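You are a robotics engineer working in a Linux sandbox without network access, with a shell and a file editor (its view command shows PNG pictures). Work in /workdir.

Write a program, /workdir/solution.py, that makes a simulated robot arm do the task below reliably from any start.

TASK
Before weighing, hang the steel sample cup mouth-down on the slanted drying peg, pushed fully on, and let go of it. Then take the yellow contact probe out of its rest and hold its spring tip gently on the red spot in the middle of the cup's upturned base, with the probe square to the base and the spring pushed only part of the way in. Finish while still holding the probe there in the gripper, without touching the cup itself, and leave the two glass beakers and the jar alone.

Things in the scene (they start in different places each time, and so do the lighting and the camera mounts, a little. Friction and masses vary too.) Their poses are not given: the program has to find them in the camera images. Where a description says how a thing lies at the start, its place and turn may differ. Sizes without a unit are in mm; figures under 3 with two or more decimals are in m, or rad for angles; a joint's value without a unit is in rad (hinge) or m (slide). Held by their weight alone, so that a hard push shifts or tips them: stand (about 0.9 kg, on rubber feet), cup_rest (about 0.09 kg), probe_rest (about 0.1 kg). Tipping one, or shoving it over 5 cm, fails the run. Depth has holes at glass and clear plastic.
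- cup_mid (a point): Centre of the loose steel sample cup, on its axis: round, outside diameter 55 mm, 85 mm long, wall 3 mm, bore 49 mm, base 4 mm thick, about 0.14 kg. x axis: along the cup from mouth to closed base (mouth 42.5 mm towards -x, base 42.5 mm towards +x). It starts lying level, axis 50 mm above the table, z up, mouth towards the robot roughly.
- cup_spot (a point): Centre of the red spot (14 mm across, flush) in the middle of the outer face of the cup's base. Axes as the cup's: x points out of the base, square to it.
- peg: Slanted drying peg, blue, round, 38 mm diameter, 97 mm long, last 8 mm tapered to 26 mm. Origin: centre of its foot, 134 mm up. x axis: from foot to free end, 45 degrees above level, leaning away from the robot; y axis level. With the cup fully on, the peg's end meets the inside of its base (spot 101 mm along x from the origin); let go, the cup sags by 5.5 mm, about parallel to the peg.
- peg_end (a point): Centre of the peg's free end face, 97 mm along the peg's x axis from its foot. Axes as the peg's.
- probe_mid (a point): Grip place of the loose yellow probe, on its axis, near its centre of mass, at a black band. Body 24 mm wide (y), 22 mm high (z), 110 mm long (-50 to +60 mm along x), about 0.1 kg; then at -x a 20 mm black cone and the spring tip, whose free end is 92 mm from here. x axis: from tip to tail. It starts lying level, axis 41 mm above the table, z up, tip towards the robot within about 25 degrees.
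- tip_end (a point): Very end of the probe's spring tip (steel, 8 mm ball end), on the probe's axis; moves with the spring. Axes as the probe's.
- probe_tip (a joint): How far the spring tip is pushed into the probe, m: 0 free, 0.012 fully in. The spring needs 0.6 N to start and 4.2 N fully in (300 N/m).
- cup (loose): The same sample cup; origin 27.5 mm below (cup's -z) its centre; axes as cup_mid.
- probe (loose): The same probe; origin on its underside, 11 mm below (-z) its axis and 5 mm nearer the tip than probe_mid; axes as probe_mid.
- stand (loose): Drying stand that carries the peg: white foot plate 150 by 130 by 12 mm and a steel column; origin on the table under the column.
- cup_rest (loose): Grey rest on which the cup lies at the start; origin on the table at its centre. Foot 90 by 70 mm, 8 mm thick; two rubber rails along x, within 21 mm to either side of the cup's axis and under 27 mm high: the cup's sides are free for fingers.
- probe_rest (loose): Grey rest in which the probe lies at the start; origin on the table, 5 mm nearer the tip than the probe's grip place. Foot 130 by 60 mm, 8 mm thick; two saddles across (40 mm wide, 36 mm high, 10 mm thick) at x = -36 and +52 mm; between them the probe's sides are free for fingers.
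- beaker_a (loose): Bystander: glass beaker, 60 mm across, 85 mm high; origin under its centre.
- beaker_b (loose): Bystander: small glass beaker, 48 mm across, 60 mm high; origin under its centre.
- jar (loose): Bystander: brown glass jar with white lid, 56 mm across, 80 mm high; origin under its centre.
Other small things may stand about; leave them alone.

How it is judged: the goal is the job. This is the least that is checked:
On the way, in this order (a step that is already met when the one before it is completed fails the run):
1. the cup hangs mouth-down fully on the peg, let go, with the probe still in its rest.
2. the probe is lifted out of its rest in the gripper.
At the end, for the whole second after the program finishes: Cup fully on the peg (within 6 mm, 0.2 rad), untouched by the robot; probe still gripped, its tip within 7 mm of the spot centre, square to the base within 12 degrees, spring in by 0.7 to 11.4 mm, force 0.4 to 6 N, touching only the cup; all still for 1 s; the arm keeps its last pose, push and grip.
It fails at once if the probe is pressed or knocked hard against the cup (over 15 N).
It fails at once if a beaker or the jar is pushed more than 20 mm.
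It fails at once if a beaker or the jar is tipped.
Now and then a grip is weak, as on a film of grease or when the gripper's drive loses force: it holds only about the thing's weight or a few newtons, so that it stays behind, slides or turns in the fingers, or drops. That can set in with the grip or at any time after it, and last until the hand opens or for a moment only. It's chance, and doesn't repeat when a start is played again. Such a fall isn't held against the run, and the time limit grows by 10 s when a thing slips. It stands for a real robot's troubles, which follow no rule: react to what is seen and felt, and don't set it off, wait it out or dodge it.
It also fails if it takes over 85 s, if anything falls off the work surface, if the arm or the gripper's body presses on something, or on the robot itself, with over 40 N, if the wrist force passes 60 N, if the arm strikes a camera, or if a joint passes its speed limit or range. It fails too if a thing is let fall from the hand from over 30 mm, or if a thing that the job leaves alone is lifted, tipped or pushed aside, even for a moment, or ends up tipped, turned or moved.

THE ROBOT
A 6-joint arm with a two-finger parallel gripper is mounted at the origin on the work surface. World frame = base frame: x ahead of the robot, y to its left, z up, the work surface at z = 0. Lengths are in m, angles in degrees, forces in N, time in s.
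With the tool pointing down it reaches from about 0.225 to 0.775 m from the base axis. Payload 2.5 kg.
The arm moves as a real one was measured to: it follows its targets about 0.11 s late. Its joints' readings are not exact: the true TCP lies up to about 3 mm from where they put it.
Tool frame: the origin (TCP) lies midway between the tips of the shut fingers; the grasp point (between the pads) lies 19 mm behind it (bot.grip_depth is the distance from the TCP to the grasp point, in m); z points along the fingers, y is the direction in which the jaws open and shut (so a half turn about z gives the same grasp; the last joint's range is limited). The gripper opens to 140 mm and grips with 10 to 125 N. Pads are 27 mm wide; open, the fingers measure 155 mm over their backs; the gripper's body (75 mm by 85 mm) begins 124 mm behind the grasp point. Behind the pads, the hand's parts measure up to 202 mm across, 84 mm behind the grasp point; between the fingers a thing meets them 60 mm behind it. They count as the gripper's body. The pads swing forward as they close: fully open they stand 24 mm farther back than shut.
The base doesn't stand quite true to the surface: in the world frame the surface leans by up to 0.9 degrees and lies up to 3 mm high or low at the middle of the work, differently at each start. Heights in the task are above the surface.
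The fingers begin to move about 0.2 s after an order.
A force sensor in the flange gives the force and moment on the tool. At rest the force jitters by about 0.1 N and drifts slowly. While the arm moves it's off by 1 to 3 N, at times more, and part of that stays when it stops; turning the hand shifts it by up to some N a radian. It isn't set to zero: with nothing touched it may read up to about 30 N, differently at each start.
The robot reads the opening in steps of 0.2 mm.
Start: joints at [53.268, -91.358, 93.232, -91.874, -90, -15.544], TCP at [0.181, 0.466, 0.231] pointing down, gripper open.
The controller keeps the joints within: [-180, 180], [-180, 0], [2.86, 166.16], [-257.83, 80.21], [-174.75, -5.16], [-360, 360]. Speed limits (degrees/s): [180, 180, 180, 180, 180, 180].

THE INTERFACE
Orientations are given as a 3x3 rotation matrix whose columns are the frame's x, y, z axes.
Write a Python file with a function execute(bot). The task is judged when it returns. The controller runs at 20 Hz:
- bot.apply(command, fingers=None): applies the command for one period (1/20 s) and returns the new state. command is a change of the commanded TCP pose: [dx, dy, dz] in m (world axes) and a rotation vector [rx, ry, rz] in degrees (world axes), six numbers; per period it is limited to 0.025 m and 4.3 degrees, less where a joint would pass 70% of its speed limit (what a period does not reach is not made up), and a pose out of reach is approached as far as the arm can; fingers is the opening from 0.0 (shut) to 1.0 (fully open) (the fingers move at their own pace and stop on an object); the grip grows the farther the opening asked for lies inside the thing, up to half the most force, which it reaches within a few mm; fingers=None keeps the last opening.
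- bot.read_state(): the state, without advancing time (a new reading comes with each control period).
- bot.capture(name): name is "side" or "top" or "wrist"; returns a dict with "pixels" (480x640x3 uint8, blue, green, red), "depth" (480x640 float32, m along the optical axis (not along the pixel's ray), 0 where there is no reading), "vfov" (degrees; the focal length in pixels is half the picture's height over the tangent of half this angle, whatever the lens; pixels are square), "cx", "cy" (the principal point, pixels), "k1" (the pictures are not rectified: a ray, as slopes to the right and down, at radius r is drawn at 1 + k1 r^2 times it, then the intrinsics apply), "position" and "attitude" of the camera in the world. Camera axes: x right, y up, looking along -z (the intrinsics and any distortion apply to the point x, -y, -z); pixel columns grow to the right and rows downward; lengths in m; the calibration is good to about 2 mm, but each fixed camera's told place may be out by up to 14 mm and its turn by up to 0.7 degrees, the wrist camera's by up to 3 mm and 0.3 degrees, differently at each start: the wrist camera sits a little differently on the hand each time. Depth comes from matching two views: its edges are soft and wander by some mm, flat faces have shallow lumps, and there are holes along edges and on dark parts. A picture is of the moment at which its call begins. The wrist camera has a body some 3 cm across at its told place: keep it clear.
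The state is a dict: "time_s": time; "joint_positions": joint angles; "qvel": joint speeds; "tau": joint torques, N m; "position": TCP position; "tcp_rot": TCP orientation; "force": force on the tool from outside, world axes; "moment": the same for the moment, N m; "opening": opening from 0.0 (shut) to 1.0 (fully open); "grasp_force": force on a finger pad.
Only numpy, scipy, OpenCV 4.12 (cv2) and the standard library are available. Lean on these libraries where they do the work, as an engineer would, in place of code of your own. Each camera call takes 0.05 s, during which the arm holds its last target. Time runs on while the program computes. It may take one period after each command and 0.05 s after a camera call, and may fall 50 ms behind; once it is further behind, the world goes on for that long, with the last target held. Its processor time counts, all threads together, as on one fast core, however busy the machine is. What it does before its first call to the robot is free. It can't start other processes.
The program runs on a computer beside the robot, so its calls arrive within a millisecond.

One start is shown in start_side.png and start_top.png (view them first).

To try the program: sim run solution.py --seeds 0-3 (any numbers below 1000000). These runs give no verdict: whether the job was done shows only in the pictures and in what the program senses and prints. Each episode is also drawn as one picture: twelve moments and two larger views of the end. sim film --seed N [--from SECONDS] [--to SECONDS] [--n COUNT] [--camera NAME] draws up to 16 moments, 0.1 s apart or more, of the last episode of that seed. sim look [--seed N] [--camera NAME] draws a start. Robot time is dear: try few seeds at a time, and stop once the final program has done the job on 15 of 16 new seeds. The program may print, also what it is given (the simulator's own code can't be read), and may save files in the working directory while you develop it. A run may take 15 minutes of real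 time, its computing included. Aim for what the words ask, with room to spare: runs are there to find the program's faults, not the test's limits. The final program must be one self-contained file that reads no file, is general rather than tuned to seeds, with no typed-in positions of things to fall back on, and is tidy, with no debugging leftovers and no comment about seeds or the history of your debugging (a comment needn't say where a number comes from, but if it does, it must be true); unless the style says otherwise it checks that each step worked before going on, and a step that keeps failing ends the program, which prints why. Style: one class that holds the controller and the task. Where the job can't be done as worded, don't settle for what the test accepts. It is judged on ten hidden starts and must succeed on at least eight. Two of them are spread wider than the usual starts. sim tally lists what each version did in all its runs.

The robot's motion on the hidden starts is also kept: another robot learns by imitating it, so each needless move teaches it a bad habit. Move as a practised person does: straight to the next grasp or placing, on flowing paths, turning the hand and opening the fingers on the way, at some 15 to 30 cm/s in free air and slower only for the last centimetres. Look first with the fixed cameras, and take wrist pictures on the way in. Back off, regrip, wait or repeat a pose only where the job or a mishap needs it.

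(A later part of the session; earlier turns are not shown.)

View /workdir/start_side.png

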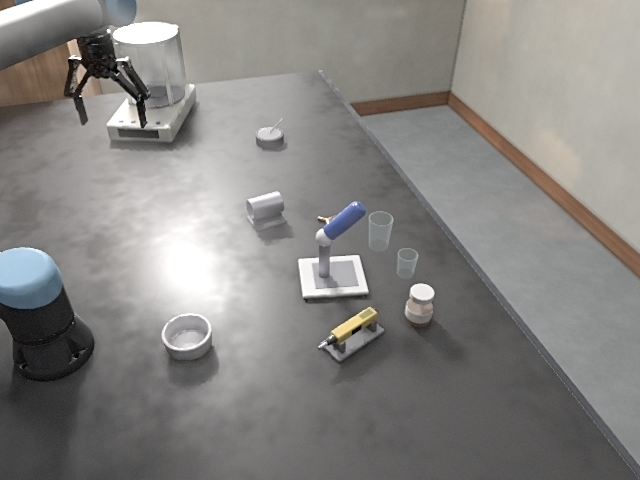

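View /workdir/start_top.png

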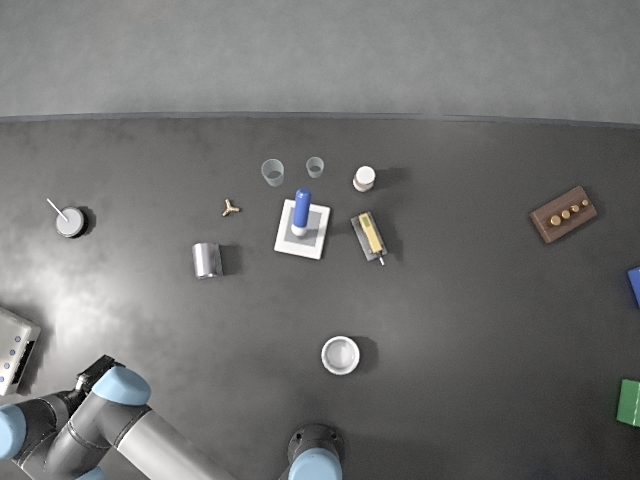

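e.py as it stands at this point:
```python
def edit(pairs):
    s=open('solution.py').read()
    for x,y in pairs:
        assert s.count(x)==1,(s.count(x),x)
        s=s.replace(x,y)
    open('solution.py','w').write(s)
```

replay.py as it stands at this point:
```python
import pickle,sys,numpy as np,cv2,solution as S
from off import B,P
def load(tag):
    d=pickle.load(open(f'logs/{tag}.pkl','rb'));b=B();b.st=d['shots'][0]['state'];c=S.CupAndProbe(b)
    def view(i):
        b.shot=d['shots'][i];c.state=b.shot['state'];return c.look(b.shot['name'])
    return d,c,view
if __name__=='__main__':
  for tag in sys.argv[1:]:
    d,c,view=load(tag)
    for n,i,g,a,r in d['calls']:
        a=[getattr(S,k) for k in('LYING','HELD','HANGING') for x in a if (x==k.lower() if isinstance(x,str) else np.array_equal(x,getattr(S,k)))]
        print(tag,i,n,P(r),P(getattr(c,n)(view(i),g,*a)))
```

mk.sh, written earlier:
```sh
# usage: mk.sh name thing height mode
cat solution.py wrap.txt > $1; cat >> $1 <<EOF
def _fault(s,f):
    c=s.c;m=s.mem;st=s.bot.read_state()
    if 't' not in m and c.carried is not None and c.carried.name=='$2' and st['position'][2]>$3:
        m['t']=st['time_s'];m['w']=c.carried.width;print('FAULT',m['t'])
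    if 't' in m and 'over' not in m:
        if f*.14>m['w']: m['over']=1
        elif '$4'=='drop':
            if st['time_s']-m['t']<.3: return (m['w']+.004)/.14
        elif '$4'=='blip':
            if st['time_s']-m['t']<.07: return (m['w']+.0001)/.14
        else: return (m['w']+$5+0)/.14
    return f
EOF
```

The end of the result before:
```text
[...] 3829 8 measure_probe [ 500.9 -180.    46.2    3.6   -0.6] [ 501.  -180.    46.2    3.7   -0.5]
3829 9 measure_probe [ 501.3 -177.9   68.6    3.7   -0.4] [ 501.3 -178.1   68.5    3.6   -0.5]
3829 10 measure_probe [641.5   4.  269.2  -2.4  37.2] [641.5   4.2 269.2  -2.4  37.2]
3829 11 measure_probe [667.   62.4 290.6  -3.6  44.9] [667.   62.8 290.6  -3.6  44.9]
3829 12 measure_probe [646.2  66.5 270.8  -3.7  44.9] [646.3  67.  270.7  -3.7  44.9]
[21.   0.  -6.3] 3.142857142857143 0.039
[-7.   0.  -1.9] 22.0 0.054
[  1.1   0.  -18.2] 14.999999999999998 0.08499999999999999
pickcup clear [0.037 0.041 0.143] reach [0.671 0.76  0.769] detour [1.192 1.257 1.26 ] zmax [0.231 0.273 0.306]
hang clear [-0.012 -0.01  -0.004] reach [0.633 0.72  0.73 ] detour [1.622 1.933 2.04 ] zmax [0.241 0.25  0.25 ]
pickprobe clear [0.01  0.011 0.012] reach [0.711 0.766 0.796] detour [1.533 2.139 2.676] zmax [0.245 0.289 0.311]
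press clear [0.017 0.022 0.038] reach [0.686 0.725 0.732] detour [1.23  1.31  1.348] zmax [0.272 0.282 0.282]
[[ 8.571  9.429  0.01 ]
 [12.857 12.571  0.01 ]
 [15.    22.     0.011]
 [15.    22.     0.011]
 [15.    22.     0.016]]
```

```bash
cd /workdir; sed -n 1,160p solution.py; echo ......; sed -n '/- the cameras/,$p' solution.py; awk 'length>108{print FILENAME":"NR": "length}' solution.py
```

```text
"""Hang the sample cup on the drying peg, then hold the probe's tip on the cup's red spot.

The fixed cameras give rough places. Wrist pictures, taken on the way in, refine them and show how
the carried thing sits in the fingers. The wrist camera is kept on the side of the cup's mouth and
the probe's tip, so that one picture shows both the carried thing and its target, and the errors of
the camera mount and of the joint readings cancel.

Poses are 4x4 matrices; lengths are in m, angles in rad unless a name says otherwise.
"""
from collections import deque
from itertools import product
from types import SimpleNamespace

import cv2
import numpy as np
from numpy.linalg import inv, norm
from scipy.ndimage import gaussian_filter1d
from scipy.optimize import least_squares
from scipy.spatial import cKDTree
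from scipy.spatial.transform import Rotation

cv2.setNumThreads(1)

PERIOD = 0.05
UP = np.array([0.0, 0.0, 1.0])
HAND_DOWN = np.diag([-1.0, 1.0, -1.0])          # tool axes over a thing, the camera towards its -x
HALF_TURN = np.diag([-1.0, -1.0, 1.0, 1.0])

# The things.
CUP_RADIUS, CUP_HALF, CUP_BASE = 0.0275, 0.0425, 0.004
CUP_SAG = 0.0055
PEG_RADIUS, PEG_LENGTH, PEG_TAPER, PEG_END_RADIUS = 0.019, 0.097, 0.008, 0.013
PEG_HEIGHT, PEG_SLANT = 0.134, np.radians(45)
CUP_SEATED = PEG_LENGTH + CUP_BASE - CUP_HALF   # cup centre along the peg when fully on
PROBE_BOX = np.array([[-0.050, -0.012, -0.011], [0.060, 0.012, 0.011]])
PROBE_TIP = 0.092

# The hand and the arm.
STROKE, PAD_HALF = 0.140, 0.0135
FINGER_ROOM = 0.030         # how much wider than the thing the fingers open
SQUEEZE = 0.012             # how far inside the thing the fingers are asked to go
FIRM_GRIP = 15.0            # N on a pad
SHOULDER_HEIGHT, SHOULDER_OFFSET, WRIST_OFFSET, WRIST_TO_TCP = 0.1625, 0.1333, 0.0997, 0.344
REACH_RANGE = (0.24, 0.72)  # from the base axis, hand down, at looking height
EASY_REACH = 0.78           # shoulder to wrist, with the elbow still well bent

# The motion.
CRUISE, ACCELERATION = 0.28, 0.6
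TURN_RADIUS = 0.22          # path length that one radian of turn counts for
JOINT_SPEED = 100.0         # degrees/s, above which the path is slowed
MARGIN = 0.04               # room kept from the stand
TRAVEL_HEIGHT = 0.13        # of the TCP, over the beakers and the jar
SPRING_DEPTH = 0.0055       # about half of the spring's travel
ATTEMPTS = 5

# How far off a guessed pose may be, along and about the thing's own axes.
LYING = np.array([0.02, 0.02, 0.02, 0.005, 0.05, 0.15])
HANGING = np.array([0.01, 0.005, 0.005, 0.005, 0.03, 0.03])
HELD = np.array([0.015, 0.003, 0.015, 0.005, 0.3, 0.005])
STANDING = np.array([0.02, 0.02, 0.02, 1e-4, 0.005, 0.15])
SOFT_EDGE = 0.0025          # how much of a thing's end the soft edge of the depth takes away


def frame(position=(0, 0, 0), rotation=np.eye(3)):
    pose = np.eye(4)
    pose[:3, :3], pose[:3, 3] = rotation, position
    return pose


def shift(x=0.0, y=0.0, z=0.0):
    return frame((x, y, z))


def heading(yaw, pitch=0.0):
    """Axes with x at this bearing and this far above level, and y level."""
    return Rotation.from_euler("ZY", [yaw, -pitch]).as_matrix()


def yaw_of(pose):
    """Bearing of a frame whose y axis is about level."""
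    return np.arctan2(-pose[0, 1], pose[1, 1])


def to_local(pose, points):
    return (points - pose[:3, 3]) @ pose[:3, :3]


def to_world(pose, points):
    return points @ pose[:3, :3].T + pose[:3, 3]


def turn_between(a, b):
    """Rotation vector, in world axes, that takes pose a to pose b."""
    return Rotation.from_matrix(b[:3, :3] @ a[:3, :3].T).as_rotvec()


def gap(a, b):
    """Distance and angle between two poses."""
    return norm(b[:3, 3] - a[:3, 3]), norm(turn_between(a, b))


def blend(a, b, share):
    turn = Rotation.from_rotvec(share * turn_between(a, b)).as_matrix()
    return frame(a[:3, 3] + share * (b[:3, 3] - a[:3, 3]), turn @ a[:3, :3])


def ease(share):
    share = np.clip(share, 0.0, 1.0)
    return share * share * (3 - 2 * share)


def thin(points, count):
    return points[::max(1, len(points) // count)]


def grown(mask, pixels):
    return cv2.dilate(mask.astype(np.uint8), np.ones((2 * pixels + 1,) * 2, np.uint8)) > 0


def shrunk(mask, pixels):
    return ~grown(~mask, pixels)


def blobs(mask, least):
    """Connected parts of a mask with at least so many pixels, largest first."""
    _, labels, stats, _ = cv2.connectedComponentsWithStats(mask.astype(np.uint8))
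    areas = stats[1:, cv2.CC_STAT_AREA]
    return (labels == i + 1 for i in np.argsort(-areas) if areas[i] >= least)


def footprint(points):
    """Centre, bearing (away from the robot), length and width of points seen from above."""
    centre, size, angle = cv2.minAreaRect(points[:, :2].astype(np.float32))
    yaw = np.radians(angle) + (np.pi / 2 if size[1] > size[0] else 0.0)
    if np.dot(centre, (np.cos(yaw), np.sin(yaw))) < 0:
        yaw -= np.pi
    return np.array(centre), yaw, max(size), min(size)


def ring(x, radius):
    angle = np.linspace(0, 2 * np.pi, 24, endpoint=False)
    return np.c_[np.full(24, x), radius * np.cos(angle), radius * np.sin(angle)]


def corners(low, high):
    return np.array(list(product(*zip(low, high))))


def off_cylinder(radius):
    """Distance of points from a cylinder about the x axis."""
    return lambda points: np.hypot(points[:, 1], points[:, 2]) - radius


def off_probe(points):
    """Distance of points from the long faces of the probe's body."""
    return (np.abs(points[:, 1:]) - PROBE_BOX[1, 1:]).max(axis=1)


class CupAndProbe:
    """The controller and the task."""
......
    # ------------------------------------------------------------------ the cameras

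    def look(self, camera):
        """Take a picture and turn it into colours and a cloud of world points."""
        tcp, opening = self.tcp(), self.state["opening"]
        shot = self.bot.capture(camera)
        depth = shot["depth"]
        focal = depth.shape[0] / 2 / np.tan(np.radians(shot["vfov"]) / 2)
        if camera not in self.rays:
            rows, columns = np.indices(depth.shape, np.float32)
            x, y = (columns - np.float32(shot["cx"])), (np.float32(shot["cy"]) - rows)
            slope = np.linspace(0, 1.2, 200)
            stretch = 1 + shot["k1"] * slope ** 2
            scale = 1 / (focal * np.interp(np.hypot(x, y) / focal, slope * stretch, stretch))
            self.rays[camera] = np.dstack([x * scale, y * scale, -np.ones_like(x)]).astype(np.float32)
        pose = frame(shot["position"], shot["attitude"])
        hue, saturation, value = cv2.split(cv2.cvtColor(shot["pixels"], cv2.COLOR_BGR2HSV))
        view = SimpleNamespace(
            pose=pose, tcp=tcp, depth=depth, rays=self.rays[camera], focal=focal, shot=shot,
            cloud=cv2.transform(self.rays[camera] * depth[..., None], pose[:3]),
            grey=(saturation < 80) | (value < 60),
            blue=(hue > 100) & (hue < 130) & (saturation > 65) & (value > 50),
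            yellow=(hue > 15) & (hue < 48) & (saturation > 50) & (value > 70))
        hand = np.zeros(depth.shape, np.uint8)
        if camera == "wrist":
            inner = opening * STROKE / 2 - 0.001
            for side in (-1, 1):
                for low, high in (((-0.017, inner, -0.07), (0.017, inner + 0.02, 0.002)),
                                  ((-0.022, min(inner, 0.02), -0.14), (0.022, inner + 0.05, -0.06))):
                    outline = self.project(view, to_world(tcp, corners(low, high) * (1, side, 1)))
                    cv2.fillConvexPoly(hand, cv2.convexHull(outline.astype(np.int32)), 1)
            ahead = cv2.transform(view.cloud, inv(tcp)[2:3])
            hand &= grown(hand & ((depth == 0) | (ahead < 0.003)), 3)
        view.hand = hand > 0
        view.solid = (depth > 0) & ~view.hand
        return view

    @staticmethod
    def project(view, points):
        """Pixel columns and rows of world points."""
        local = to_local(view.pose, points)
        slope = np.clip(local[:, :2] / -local[:, 2:], -1.2, 1.2)
        slope *= 1 + view.shot["k1"] * (slope ** 2).sum(axis=1, keepdims=True)
        return slope * (view.focal, -view.focal) + (view.shot["cx"], view.shot["cy"])

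    def level(self, view):
        """Fit the work surface in a view, and give each pixel its height above it."""
        x, y, z = cv2.split(view.cloud)
        view.solid &= (x > 0.1) & (x < 0.9) & (np.abs(y) < 0.6)
        points = view.cloud[::5, ::5][(view.solid & (np.abs(z) < 0.04))[::5, ::5]].astype(float)
        if len(points) < 100:
            view.solid[:], view.height = False, z
            return view
        terms = np.c_[points[:, :2], np.ones(len(points))]
        error = points[:, 2] - np.median(points[:, 2])
        for band in (0.015, 0.006, 0.004):
            near = np.abs(error) < band
            plane = np.linalg.lstsq(terms[near], points[near, 2], rcond=None)[0]
            error = points[:, 2] - terms @ plane
        view.height = z - (plane[0] * x + plane[1] * y + plane[2])
        return view

    def spot_peg(self, view):
        """Rough pose of the peg in a levelled view, or None."""
        for blob in blobs(view.solid & view.blue & (view.height > 0.11) & (view.height < 0.24), 80):
            points = view.cloud[shrunk(blob, 1)]
            if len(points) < 30:
                continue
            centre, yaw, length, width = footprint(points)
            if 0.05 < length < 0.12 and width < 0.055:
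                middle = frame((*centre, PEG_HEIGHT + PEG_LENGTH / 2 * np.sin(PEG_SLANT)),
                               heading(yaw, PEG_SLANT))
                return middle @ shift(-PEG_LENGTH / 2)
        return None

    def spot_cup(self, view):
        """Rough pose of the cup lying level in a levelled view, or None."""
        found = []
        for blob in blobs(view.solid & view.grey & (view.height > 0.04) & (view.height < 0.1), 150):
            points, height = view.cloud[blob], view.height[blob]
            top = np.percentile(height, 85)
            centre, yaw, length, width = footprint(points[np.abs(height - top) < 0.012])
            misfit = np.hypot(length - 2 * CUP_HALF, width - 1.7 * CUP_RADIUS)
            if misfit < 0.02 and 0.048 < top < 0.088:
                found.append((misfit, frame((*centre, top - CUP_RADIUS), heading(yaw))))
        return min(found, key=lambda item: item[0])[1] if found else None

    def spot_probe(self, view):
        """Rough pose of the probe lying level in a levelled view, or None."""
        yellow = view.yellow & ~view.hand & ((view.height > 0.014) | (view.depth == 0))
        band = int(0.013 * view.focal / view.pose[2, 3]) + 1    # bridges the black band on its sides
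        for blob in blobs(grown(yellow, band), 200):
            blob &= yellow
            solid = blob & view.solid & (view.height < 0.08)
            if solid.sum() < max(60, 0.4 * blob.sum()):
                continue
            # The display gives no depth, so the rays are cut with the plane of the top face.
            top = np.percentile(view.cloud[solid][:, 2], 70)
            rays = view.rays[blob] @ view.pose[:3, :3].T
            points = view.pose[:3, 3] + rays * (top - view.pose[2, 3]) / rays[:, 2:]
            centre, yaw, length, width = footprint(points)
            if 0.09 < length < 0.135 and 0.015 < width < 0.055:
                height = np.percentile(view.height[solid], 70) - PROBE_BOX[1, 2]
                middle = frame((*centre, height), heading(yaw))
                return middle @ shift(-PROBE_BOX[:, 0].mean())
        return None

    def fit(self, view, guess, doubt, points, distance, edge=None, vertices=None):
        """Pose that puts a shape's surface on depth points and its outline on edge pixels.

        `doubt` is the spread of the guess along and about its own axes. Returns the pose and the
        median misfit of the points and of the edge.
        """
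        slopes = None if edge is None else thin(view.rays[edge][:, :2], 120).astype(float)
        points = thin(points, 250).astype(float)
        distance_away = -to_local(view.pose, guess[:3, 3])[2]

        def pose_of(change):
            change = change[:6] * doubt
            return guess @ frame(change[:3], cv2.Rodrigues(change[3:])[0])

        def errors(change):
            pose = pose_of(change)
            parts = [distance(to_local(pose, points))]
            if slopes is not None:
                local = to_local(view.pose, to_world(pose, vertices))
                outline = local[:, :2] / -local[:, 2:]
                outline = outline[cv2.convexHull(outline.astype(np.float32), returnPoints=False)[:, 0]]
                sides = np.roll(outline, -1, axis=0) - outline
                normals = sides[:, ::-1] * (1, -1) / norm(sides, axis=1, keepdims=True)
                outside = (slopes @ normals.T - (outline * normals).sum(axis=1)).max(axis=1)
                # The last unknown is how far the colour bleeds past the true edge.
                parts.append(outside * distance_away - 0.0003 * change[6])
            return parts

        def residuals(change):
            scaled = [part / scale for part, scale in zip(errors(change), (0.002, 0.001))]
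            scaled = np.concatenate(scaled)
            return np.r_[scaled / (1 + scaled ** 2) ** 0.25, 2 * change]

        result = least_squares(residuals, np.zeros(7), method="lm", ftol=1e-3, max_nfev=100)
        return pose_of(result.x), max(np.median(np.abs(part)) for part in errors(result.x))

    @staticmethod
    def within(view, pose, low, high):
        """Mask of the pixels whose points lie in a box in the frame of a pose."""
        local = cv2.transform(view.cloud, inv(pose)[:3])
        return (cv2.inRange(local, tuple(map(float, low)), tuple(map(float, high))) > 0) & view.solid

    def coloured(self, view, colour, region):
        """Inner points and free outline of a convex thing of one colour in a region, or None."""
        _, labels = cv2.connectedComponents((colour & ~view.hand).astype(np.uint8))
        votes = np.bincount(labels[region & colour & ~view.hand], minlength=1)
        if votes.max() < 300:
            return None
        blob = np.isin(labels, np.nonzero(votes > 0.2 * votes.max())[0])
        # Shadows and glints cut into the blob, so only what lies on its hull counts as outline.
        hull = cv2.convexHull(cv2.findNonZero(blob.astype(np.uint8)))
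        hull = cv2.fillConvexPoly(np.zeros(blob.shape, np.uint8), hull, 1) > 0
        edge = blob & ~shrunk(blob, 1) & ~shrunk(hull, 3)
        nearer = (view.depth > 0) & (view.depth < np.percentile(view.depth[region & blob], 2) - 0.015)
        hidden = view.hand | nearer
        hidden[[0, -1]] = hidden[:, [0, -1]] = True
        return view.cloud[shrunk(blob, 4) & region], edge & ~grown(hidden, 3)

    def measure_peg(self, view, guess):
        """Pose of the peg from a wrist view, or None."""
        region = self.within(view, guess, (-0.04, -0.06, -0.04), (PEG_LENGTH + 0.04, 0.06, 0.06))
        seen = self.coloured(view, view.blue, region)
        if seen is None or len(seen[0]) < 100:
            return None
        points, edge = seen
        # A white ball hides the foot, so that end of the outline is no edge of the peg.
        ends = self.project(view, to_world(guess, np.array([[0.0, 0, 0], [PEG_LENGTH, 0, 0]])))
        rows, columns = np.nonzero(edge)
        along = np.c_[columns, rows] @ (ends[1] - ends[0]) / norm(ends[1] - ends[0]) ** 2
        if len(along) < 60:
            return None
        beyond = along < along.max() - 0.7
        edge[rows[beyond], columns[beyond]] = False
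        vertices = np.vstack([ring(0, PEG_RADIUS), ring(PEG_LENGTH - PEG_TAPER, PEG_RADIUS),
                              ring(PEG_LENGTH, PEG_END_RADIUS)])
        pose, misfit = self.fit(view, guess, STANDING, points, off_cylinder(PEG_RADIUS), edge, vertices)
        return frame(pose[:3, 3], heading(yaw_of(pose), PEG_SLANT)) if misfit < 0.0015 else None

    def measure_probe(self, view, guess, doubt):
        """Pose of the probe's grip place from a wrist view, or None."""
        region = self.within(view, guess, PROBE_BOX[0] - (0.03, 0.03, 0.007), PROBE_BOX[1] + 0.03)
        if (region & view.yellow).sum() < 300:
            return None
        # Its mirror image in the table is yellow too, but much fainter.
        blue, green, red = cv2.split(view.shot["pixels"])
        strength = cv2.subtract(cv2.min(green, red), blue)
        strong = strength > np.percentile(strength[region & view.yellow], 70) / 3
        seen = self.coloured(view, view.yellow & strong, region)
        if seen is None or len(seen[0]) < 100 or seen[1].sum() < 60:
            return None
        pose, misfit = self.fit(view, guess, doubt, seen[0], off_probe, seen[1],
                                corners(*PROBE_BOX))
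        return pose if misfit < 0.0015 else None

    def measure_cup(self, view, guess, doubt):
        """Pose of the cup's centre from the depth of its upper side in a wrist view, or None."""
        pose = guess
        for slack in ((0.03, 0.008) if doubt is LYING else (0.015, 0.006)):
            size = np.array([CUP_HALF, CUP_RADIUS, CUP_RADIUS]) + slack
            region = self.within(view, pose, (-size[0], -size[1], 0.016 - slack), size)
            blob = next(blobs(region & ~view.blue if doubt is HANGING else region, 800), None)
            if blob is None:
                return None
            points = view.cloud[shrunk(blob, 3)]
            if len(points) < 300:
                return None
            pose, misfit = self.fit(view, pose, doubt, points, off_cylinder(CUP_RADIUS))
            local = to_local(pose, view.cloud[blob])
            crest = local[(np.abs(off_cylinder(CUP_RADIUS)(local)) < 0.004) & (local[:, 2] > 0.02), 0]
            if len(crest) < 100:
                return None
            mouth, base = np.percentile(crest, (1, 99))
            far_end = self.patch(view, pose, (base, -0.01, CUP_RADIUS), (base + 0.01, 0.01, CUP_RADIUS))
            hidden = doubt is LYING and (far_end & view.hand).any()
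            pose = pose @ shift(mouth - SOFT_EDGE + CUP_HALF if hidden else (mouth + base) / 2)
        missing = 2 * CUP_HALF - (base - mouth)
        return pose if misfit < 0.0015 and -0.01 < missing < (0.04 if hidden else 0.01) else None

    @staticmethod
    def red_in(view, region):
        """The largest blob that is clearly redder than the rest of a region, or None."""
        if region.sum() < 100:
            return None
        blue, green, red = cv2.split(view.shot["pixels"])
        redness = cv2.subtract(red, cv2.max(blue, green)) / (red + np.float32(30))
        plain, peak = np.percentile(redness[region], (30, 99))
        if peak - plain < 0.09:
            return None
        return next(blobs(region & (redness > (plain + peak) / 2), 12), None)

    def measure_spot(self, view, guess):
        """Pose of the red spot from a wrist view, or None: its ray cut with the cup's base."""
        near = self.within(view, guess, (-0.012, -0.02, -0.02), (0.012, 0.02, 0.02))
        blob = self.red_in(view, near)
        if blob is None or blob[:3].any():
            return None
        normal, eye = guess[:3, 0], view.pose[:3, 3]
        ray = view.pose[:3, :3] @ view.rays[blob].mean(axis=0)
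        if -ray @ normal < 0.2 * norm(ray):
            return None     # too nearly edge-on
        base = np.median((view.cloud[grown(blob, 6) & near] - eye) @ normal)
        return frame(eye + ray * base / (ray @ normal), guess[:3, :3])

    def patch(self, view, pose, low, high):
        """Mask of the pixels that look at a box in the frame of a pose."""
        outline = self.project(view, to_world(pose, corners(low, high))).astype(np.int32)
        return cv2.fillConvexPoly(np.zeros(view.depth.shape, np.uint8), cv2.convexHull(outline), 1) > 0

    def turned_cup(self, view, pose):
        """The cup's pose, turned end for end if the end that faces the camera has the red spot."""
        pose = pose if to_local(pose, view.pose[:3, 3])[0] < 0 else pose @ HALF_TURN
        end = self.patch(view, pose, (-CUP_HALF - 0.006, -0.015, -0.015), (-CUP_HALF + 0.006, 0.015, 0.015))
        return pose if self.red_in(view, end) is None else pose @ HALF_TURN

    def turned_probe(self, view, pose):
        """The probe's pose, turned end for end if the cone and tip stick out at the other end."""
        def cone(pose):
            patch = self.patch(view, pose, (-0.08, -0.003, 0.0), (-0.063, 0.003, 0.004)) & ~view.hand
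            raised = (view.depth[patch] == 0) | (to_local(pose, view.cloud[patch])[:, 2] > -0.005)
            return (raised.sum() + 5) / (len(raised) + 10)

        middle = shift(PROBE_BOX[:, 0].mean())
        return max(pose, pose @ middle @ HALF_TURN @ inv(middle), key=cone)

    def surroundings(self, view, thing, pose):
        """Search tree of the points that stand around a fallen thing in a levelled wrist view."""
        floor = pose[2, 3] - thing.height / 2
        height = view.cloud[..., 2] - floor
        # At a soft edge the depth puts points in mid-air.
        even = cv2.morphologyEx(view.depth, cv2.MORPH_GRADIENT, np.ones((3, 3), np.uint8)) < 0.012
        standing = view.solid & even & (height > 0.008) & (height < 0.11)
        points = [view.cloud[::3, ::3][standing[::3, ::3]]]
        # Glass shows only as holes in the depth.
        ends = [x + sign * radius for (x, radius), sign in ((thing.bulk[0], -1), (thing.bulk[-1], 1))]
        size = (thing.width / 2 + 0.005, thing.height / 2 + 0.008)
        low, high = np.r_[ends[0], np.negative(size)], np.r_[ends[1], size]
        glass = np.zeros(view.depth.shape, bool)
        for blob in blobs(grown(shrunk(view.depth == 0, 4), 4), 300):
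            if (blob & ~view.hand & ~self.patch(view, pose, low, high)).sum() > 100:
                glass |= blob
        rays = view.rays[::3, ::3][glass[::3, ::3]] @ view.pose[:3, :3].T
        for height in (0.02, 0.04, 0.06, 0.08):
            points.append(view.pose[:3, 3] + rays * (floor + height - view.pose[2, 3]) / rays[:, 2:])
        points = np.vstack(points)
        local = to_local(pose, points)
        return cKDTree(points[((local < low) | (local > high)).any(axis=1)])


def execute(bot):
    try:
        CupAndProbe(bot).run()
    except RuntimeError as reason:
        print(f"stopped: {reason}")
```

```bash
cd /workdir; sed -i 's/spot_in/sight/g; s/spot_peg/sight_peg/g; s/spot_cup/sight_cup/g; s/spot_probe/sight_probe/g' solution.py off.py; python3 - <<'EOF'
from e import edit
edit([('''seen[0], off_probe, seen[1],
                                corners(*PROBE_BOX))''','''seen[0], off_probe, seen[1], corners(*PROBE_BOX))''')])
import glob,numpy as np,pickle
from replay import *
src=open('solution.py').read()
src=src.replace("        missing = 2 * CUP_HALF - (base - mouth)\n","        missing = 2 * CUP_HALF - (base - mouth);REC('cupfit',misfit);hidden or REC('missing',missing)\n")
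src=src.replace("        return pose if misfit < 0.0015 else None","        REC('probefit',misfit);return pose if misfit < 0.0015 else None")
src=src.replace("        return frame(pose[:3, 3], heading(yaw_of","        REC('pegfit',misfit);return frame(pose[:3, 3], heading(yaw_of")
src=src.replace("            if misfit < 0.02 and","            REC('cupsight' if misfit<.02 else 'other',misfit)\n            if misfit < 0.02 and")
src=src.replace("            if 0.09 < length","            REC('probeL',length);REC('probeW',width)\n            if 0.09 < length").replace("            if 0.05 < length","            REC('pegL',length);REC('pegW',width)\n            if 0.05 < length")
src=src.replace("        if peak - plain","        REC('red',(peak-plain)/10)\n        if peak - plain")
D={};M=type(sys)('M');M.REC=lambda k,v:D.setdefault(k,[]).append(v);exec(src,M.__dict__)
for f in glob.glob('logs/*.pkl'):
    try: d,c,view=load(f[5:-4])
    except Exception: continue
    c=M.CupAndProbe(c.bot);v=c.level(view(0));c.sight_peg(v);c.sight_cup(v);c.sight_probe(v)
    for n,i,g,a,r in d['calls']:
        if r is None or i>=27 or (a and isinstance(a[0],str)): continue
        a=[getattr(M,k) for k in('LYING','HELD','HANGING') for x in a if np.array_equal(x,getattr(M,k))];getattr(c,n)(view(i),g,*a)
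np.set_printoptions(precision=2)
for k,v in D.items(): print(k,len(v),np.percentile(v,[0,5,50,95,100])*1000)
EOF
```

```text
pegL 15 [74.78 75.38 78.95 83.62 87.75]
pegW 15 [23.87 26.24 28.84 30.41 30.7 ]
cupsight 15 [0.87 1.58 6.14 8.32 8.42]
other 28 [32.83 34.23 38.88 48.55 55.49]
probeL 15 [116.23 116.48 118.44 120.79 120.85]
probeW 15 [27.52 29.08 31.41 34.53 35.03]
cupfit 92 [0.34 0.36 0.42 0.5  0.56]
missing 83 [2.3  3.26 4.18 4.82 5.19]
pegfit 30 [0.42 0.45 0.52 0.72 0.81]
probefit 95 [0.39 0.42 0.48 1.15 1.48]
red 43 [31.79 34.32 45.83 50.76 51.69]
```

```bash
cd /workdir; sed -i 's/misfit < 0.0015/misfit < GOOD_FIT/' solution.py; sed -i 's/^SOFT_EDGE = /GOOD_FIT = 0.002            # most median misfit of a measurement that is believed\nSOFT_EDGE = /' solution.py; sim run solution.py --seeds 1000-1005
```

```text
seed 1000: ran (17.25 s)
  peaks (forces smoothed over 0.04 s; joint_speed as a share of its limit): {'wrist_N': 8.67, 'joint_speed': 0.47}
  printed:
      9.2 s  the cup hangs 0.8 mm from its seat
     15.9 s  tip 1.0 mm from the spot's centre, 0.2 degrees off square, spring in 5.4 mm, force 1.3 N
     15.9 s  done
seed 1001: ran (17.75 s)
  peaks (forces smoothed over 0.04 s; joint_speed as a share of its limit): {'wrist_N': 9.8, 'joint_speed': 0.46}
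  printed:
      9.8 s  the cup hangs -0.5 mm from its seat
     16.4 s  tip 1.6 mm from the spot's centre, 0.1 degrees off square, spring in 5.9 mm, force 2.4 N
     16.4 s  done
seed 1002: ran (15.85 s)
  peaks (forces smoothed over 0.04 s; joint_speed as a share of its limit): {'wrist_N': 9.96, 'joint_speed': 0.49}
  printed:
      8.0 s  the cup hangs -1.2 mm from its seat
     14.5 s  tip 0.2 mm from the spot's centre, 0.2 degrees off square, spring in 5.2 mm, force 2.5 N
     14.5 s  done
seed 1003: ran (17.45 s)
  peaks (forces smoothed over 0.04 s; joint_speed as a share of its limit): {'wrist_N': 7.4, 'joint_speed': 0.43}
  printed:
      8.8 s  the cup hangs -0.5 mm from its seat
     16.1 s  tip 1.3 mm from the spot's centre, 0.1 degrees off square, spring in 5.4 mm, force 2.5 N
     16.1 s  done
seed 1004: ran (16.2 s)
  peaks (forces smoothed over 0.04 s; joint_speed as a share of its limit): {'wrist_N': 7.67, 'joint_speed': 0.45}
  printed:
      8.0 s  the cup hangs 0.3 mm from its seat
     14.8 s  tip 1.8 mm from the spot's centre, 0.1 degrees off square, spring in 5.7 mm, force 2.3 N
     14.8 s  done
seed 1005: ran (16.0 s)
  peaks (forces smoothed over 0.04 s; joint_speed as a share of its limit): {'wrist_N': 7.34, 'joint_speed': 0.43}
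  printed:
      8.0 s  the cup hangs -0.4 mm from its seat
     14.7 s  tip 0.3 mm from the spot's centre, 0.1 degrees off square, spring in 5.5 mm, force 2.7 N
     14.7 s  done
seed 1000 drawn, picture: /workdir/pics/film_43_1000.png
seed 1001 drawn, picture: /workdir/pics/film_43_1001.png
seed 1002 drawn, picture: /workdir/pics/film_43_1002.png
seed 1003 drawn, picture: /workdir/pics/film_43_1003.png
seed 1004 drawn, picture: /workdir/pics/film_43_1004.png
seed 1005 drawn, picture: /workdir/pics/film_43_1005.png
6 run
```

```bash
cd /workdir; sim run solution.py --seeds 1006-1010 | grep -v drawn
```

View /workdir/pics/film_43_1003.png

```text
seed 1006: ran (16.75 s)
  peaks (forces smoothed over 0.04 s; joint_speed as a share of its limit): {'wrist_N': 8.5, 'joint_speed': 0.45}
  printed:
      8.8 s  the cup hangs 0.3 mm from its seat
     15.4 s  tip 1.2 mm from the spot's centre, 0.1 degrees off square, spring in 5.3 mm, force 2.1 N
     15.4 s  done
seed 1007: ran (16.65 s)
  peaks (forces smoothed over 0.04 s; joint_speed as a share of its limit): {'wrist_N': 8.26, 'joint_speed': 0.42}
  printed:
      8.3 s  the cup hangs 0.1 mm from its seat
     15.3 s  tip 1.3 mm from the spot's centre, 0.1 degrees off square, spring in 5.3 mm, force 2.4 N
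     15.3 s  done
seed 1008: ran (16.7 s)
  peaks (forces smoothed over 0.04 s; joint_speed as a share of its limit): {'wrist_N': 9.66, 'joint_speed': 0.39}
  printed:
      7.8 s  the cup hangs -0.2 mm from its seat
     15.3 s  tip 2.7 mm from the spot's centre, 0.3 degrees off square, spring in 5.8 mm, force 1.9 N
     15.3 s  done
seed 1009: ran (16.55 s)
  peaks (forces smoothed over 0.04 s; joint_speed as a share of its limit): {'wrist_N': 8.49, 'joint_speed': 0.46}
  printed:
      8.7 s  the cup hangs 0.7 mm from its seat
     15.2 s  tip 1.3 mm from the spot's centre, 0.2 degrees off square, spring in 5.4 mm, force 2.5 N
     15.2 s  done
seed 1010: ran (16.6 s)
  peaks (forces smoothed over 0.04 s; joint_speed as a share of its limit): {'wrist_N': 8.32, 'joint_speed': 0.46}
  printed:
      8.2 s  the cup hangs -0.5 mm from its seat
     15.2 s  tip 0.3 mm from the spot's centre, 0.0 degrees off square, spring in 5.3 mm, force 2.3 N
     15.2 s  done
5 run
```

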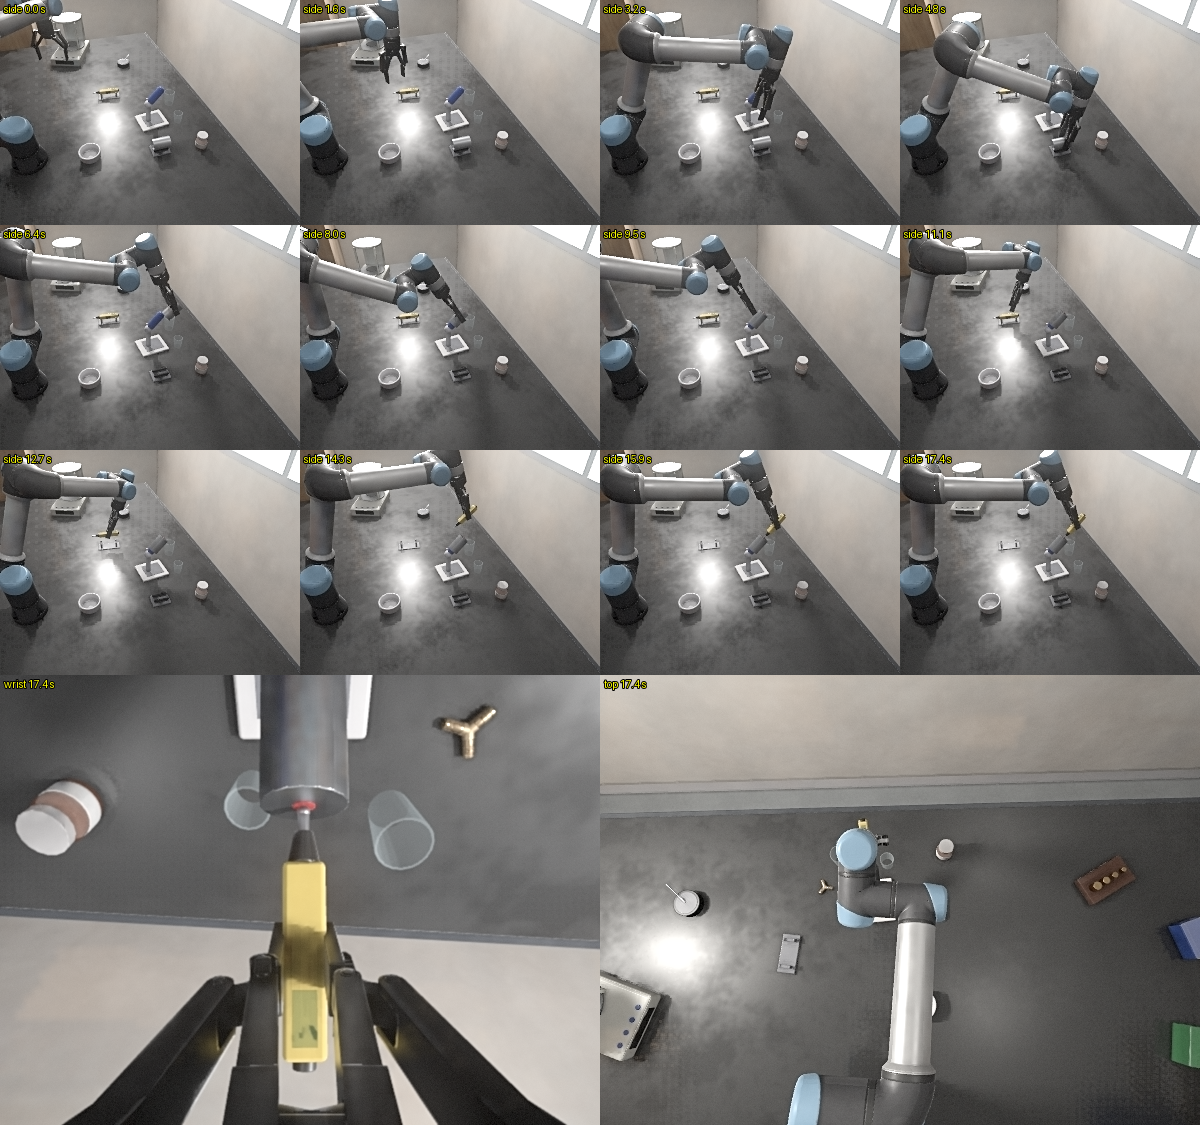

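```bash
cd /workdir; bash mk.sh f1.py probe 0.0 weak -0.00002; sed -i "s/st\['position'\]\[2\]>0.0/st['position'][2]>0.2 and c.remaining()<0.012/" f1.py; bash mk.sh f2.py probe 0.0 weak -0.00002; bash mk.sh f3.py cup 0.0 weak 0.001
sim run f1.py --seeds 14| grep -v "drawn\|measure_"; sim run f2.py --seeds 12| grep -v "drawn\|measure_";  sim run f3.py --seeds 16| grep -v "drawn\|measure_"
```

```text
seed 14: ran (20.9 s)
  peaks (forces smoothed over 0.04 s; joint_speed as a share of its limit): {'wrist_N': 6.78, 'joint_speed': 0.45}
  printed:
      8.2 s  the cup hangs -0.3 mm from its seat
    FAULT 15.2
     16.6 s  the probe is slipping
     19.4 s  found the probe again, 516 mm from its last place
    Traceback (most recent call last):
      File "/workdir/f1.py", line 1123, in execute
        try: c.run()
             ~~~~~^^
      File "/workdir/f1.py", line 201, in run
        self.persist(self.probe, self.press_probe, "hold the probe on the spot")
        ~~~~~~~~~~~~^^^^^^^^^^^^^^^^^^^^^^^^^^^^^^^^^^^^^^^^^^^^^^^^^^^^^^^^^^^^
      File "/workdir/f1.py", line 224, in persist
        if (self.carried is thing or self.pick(thing)) and step():
                                     ~~~~~~~~~^^^^^^^
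      File "/workdir/f1.py", line 230, in pick
        grip, opening = self.choose_grip(thing)
                        ~~~~~~~~~~~~~~~~^^^^^^^
      File "/workdir/f1.py", line 536, in choose_grip
        raise RuntimeError(f"the {thing.name} lies where the hand can't get at it safely")
    RuntimeError: the probe lies where the hand can't get at it safely
    
    log 3562
1 run
seed 12: ran (20.5 s)
  peaks (forces smoothed over 0.04 s; joint_speed as a share of its limit): {'wrist_N': 10.53, 'joint_speed': 0.44}
  printed:
      8.6 s  the cup hangs -0.4 mm from its seat
    FAULT 12.05
     12.4 s  the grip on the probe has failed
     19.1 s  tip 1.8 mm from the spot's centre, 0.4 degrees off square, spring in 5.5 mm, force 3.0 N
     19.1 s  done
    log 3368
1 run
seed 16: ran (20.7 s)
  peaks (forces smoothed over 0.04 s; joint_speed as a share of its limit): {'wrist_N': 8.89, 'joint_speed': 0.47}
  printed:
    FAULT 4.9
      5.2 s  the grip on the cup has failed
     12.6 s  the cup hangs -0.9 mm from its seat
     19.2 s  tip 1.4 mm from the spot's centre, 0.2 degrees off square, spring in 5.2 mm, force 1.5 N
     19.2 s  done
    log 3416
1 run
```

```bash
cd /workdir; sim run solution.py --seeds 1011-1015 | grep -v drawn; sim tally solution.py; python3 - <<'E'
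import cv2,glob,numpy as np
im=[]
for s in range(1000,1016):
    p=cv2.imread(sorted(glob.glob(f'pics/film_*_{s}.png'))[-1]);a=p[675:900,150:450];b=cv2.resize(p[450:675,900:1200][:, 120:300],(180,225));im.append(np.hstack([a,b]));cv2.putText(im[-1],str(s),(3,20),0,.6,(0,255,0),2)
cv2.imwrite('m.png',np.vstack([np.hstack(im[i:i+4]) for i in range(0,16,4)]))
E
python3 -m pyflakes solution.py 2>&1 | head; grep -n "seed\|open(\|pickle" solution.py
```

View /workdir/m.png

```text
seed 1011: ran (20.55 s)
  peaks (forces smoothed over 0.04 s; joint_speed as a share of its limit): {'wrist_N': 8.73, 'joint_speed': 0.46}
  printed:
      4.5 s  the grip on the cup has failed
     12.6 s  the cup hangs -0.1 mm from its seat
     19.2 s  tip 0.3 mm from the spot's centre, 0.3 degrees off square, spring in 5.2 mm, force 1.6 N
     19.2 s  done
seed 1012: ran (16.4 s)
  peaks (forces smoothed over 0.04 s; joint_speed as a share of its limit): {'wrist_N': 9.92, 'joint_speed': 0.46}
  printed:
      8.1 s  the cup hangs 0.0 mm from its seat
     15.1 s  tip 2.0 mm from the spot's centre, 0.1 degrees off square, spring in 5.8 mm, force 1.8 N
     15.1 s  done
seed 1013: ran (18.0 s)
  peaks (forces smoothed over 0.04 s; joint_speed as a share of its limit): {'wrist_N': 8.32, 'joint_speed': 0.43}
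  printed:
      9.2 s  the cup hangs -0.5 mm from its seat
     16.6 s  tip 1.5 mm from the spot's centre, 0.4 degrees off square, spring in 5.0 mm, force 2.0 N
     16.6 s  done
seed 1014: ran (17.1 s)
  peaks (forces smoothed over 0.04 s; joint_speed as a share of its limit): {'wrist_N': 8.0, 'joint_speed': 0.45}
  printed:
      8.3 s  the cup hangs -0.5 mm from its seat
     15.8 s  tip 0.2 mm from the spot's centre, 0.1 degrees off square, spring in 5.3 mm, force 2.2 N
     15.8 s  done
seed 1015: ran (17.4 s)
  peaks (forces smoothed over 0.04 s; joint_speed as a share of its limit): {'wrist_N': 11.98, 'joint_speed': 0.48}
  printed:
      8.9 s  the cup hangs 1.3 mm from its seat
     16.1 s  tip 1.6 mm from the spot's centre, 0.1 degrees off square, spring in 5.6 mm, force 1.9 N
     16.1 s  done
5 run
versions 1-7: 27 runs
version 8, f2.py: 1 runs, on seeds 8; peak wrist force 9 N, highest fall 132 mm, largest shift of a thing to be left alone 1 mm
version 9, f1.py: 3 runs, on seeds 7,9-10; peak wrist force 22 N, highest fall 114 mm, largest shift of a thing to be left alone 25 mm
version 10, f1.py: 1 runs, on seeds 11; peak wrist force 9 N, highest fall 0 mm, largest shift of a thing to be left alone 1 mm
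version 11, f2.py: 1 runs, on seeds 12; peak wrist force 21 N, highest fall 5 mm, largest shift of a thing to be left alone 1 mm
version 12, f3.py: 1 runs, on seeds 13; peak wrist force 10 N, highest fall 0 mm, largest shift of a thing to be left alone 2 mm
version 13, f4.py: 1 runs, on seeds 9; peak wrist force 10 N, highest fall 110 mm, largest shift of a thing to be left alone 25 mm
version 14, f1.py: 1 runs, on seeds 14; peak wrist force 37 N, highest fall 126 mm, largest shift of a thing to be left alone 2 mm
version 15, f2.py: 1 runs, on seeds 15; peak wrist force 12 N, highest fall 3 mm, largest shift of a thing to be left alone 4 mm
version 16, solution.py as it stands: 16 runs, on seeds 1000-1015; peak wrist force 12 N, highest fall 0 mm, largest shift of a thing to be left alone 4 mm
version 17, f1.py: 1 runs, on seeds 14; peak wrist force 7 N, highest fall 143 mm, largest shift of a thing to be left alone 3 mm
version 18, f2.py: 1 runs, on seeds 12; peak wrist force 10 N, highest fall 2 mm, largest shift of a thing to be left alone 1 mm
version 19, f3.py: 1 runs, on seeds 16; peak wrist force 9 N, highest fall 0 mm, largest shift of a thing to be left alone 2 mm
```

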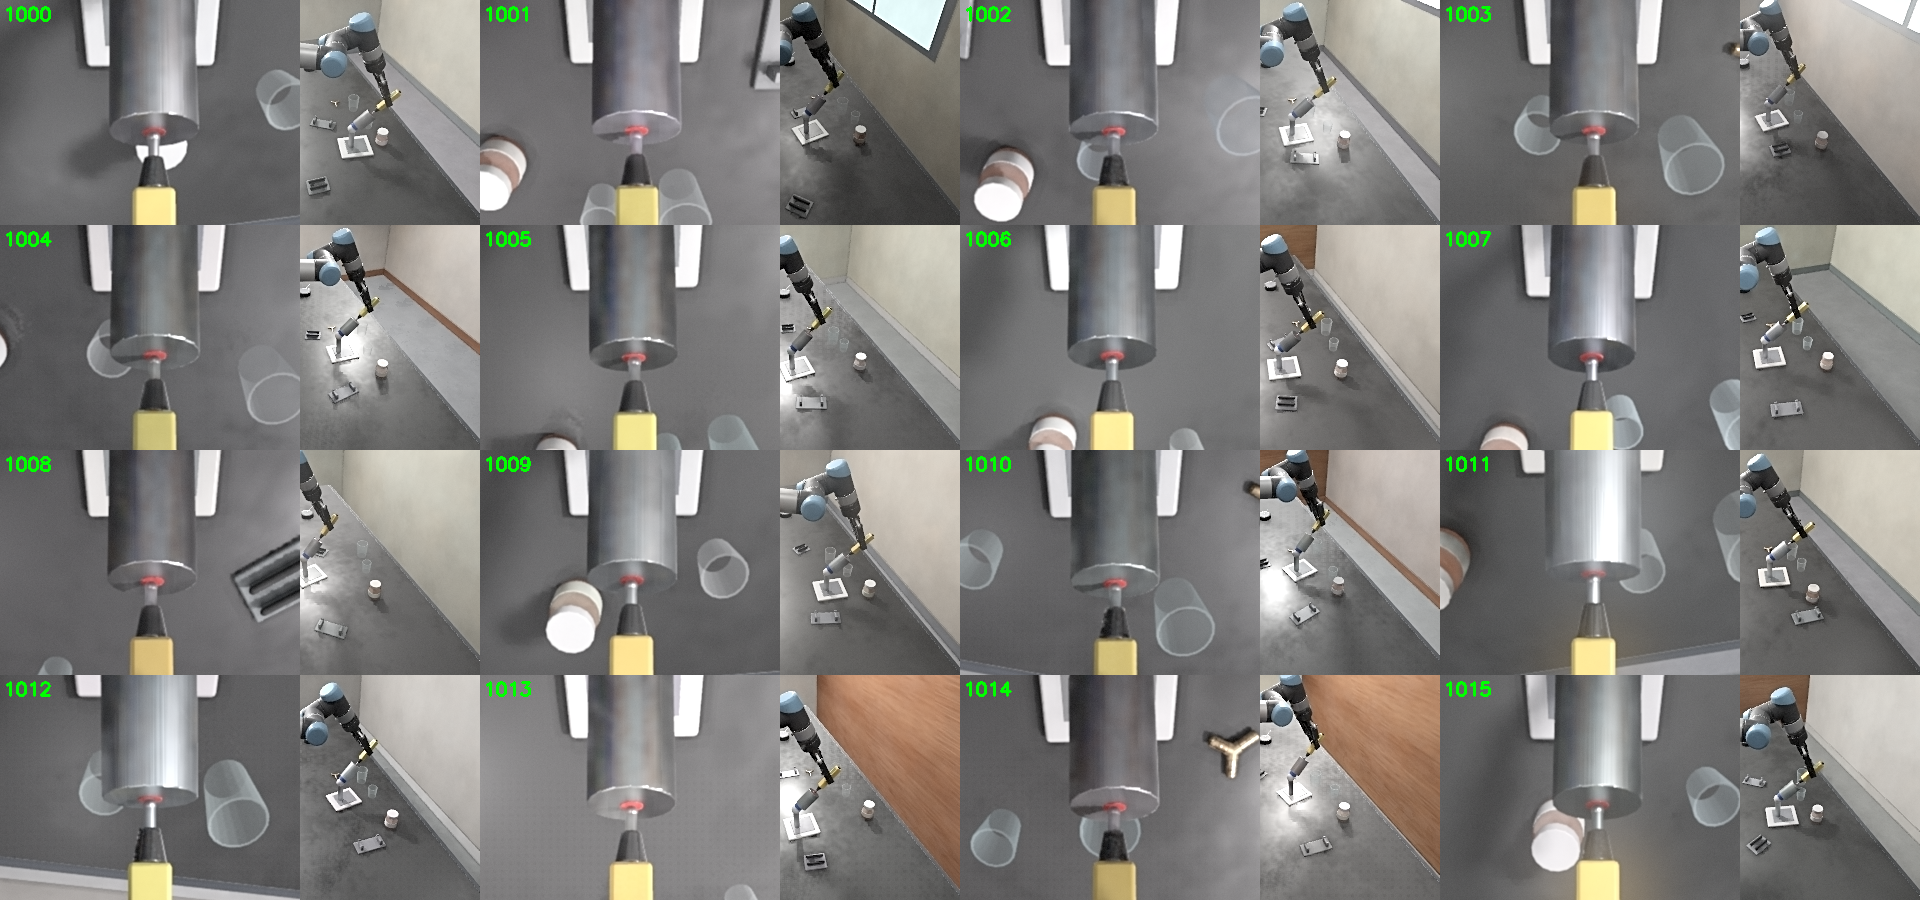

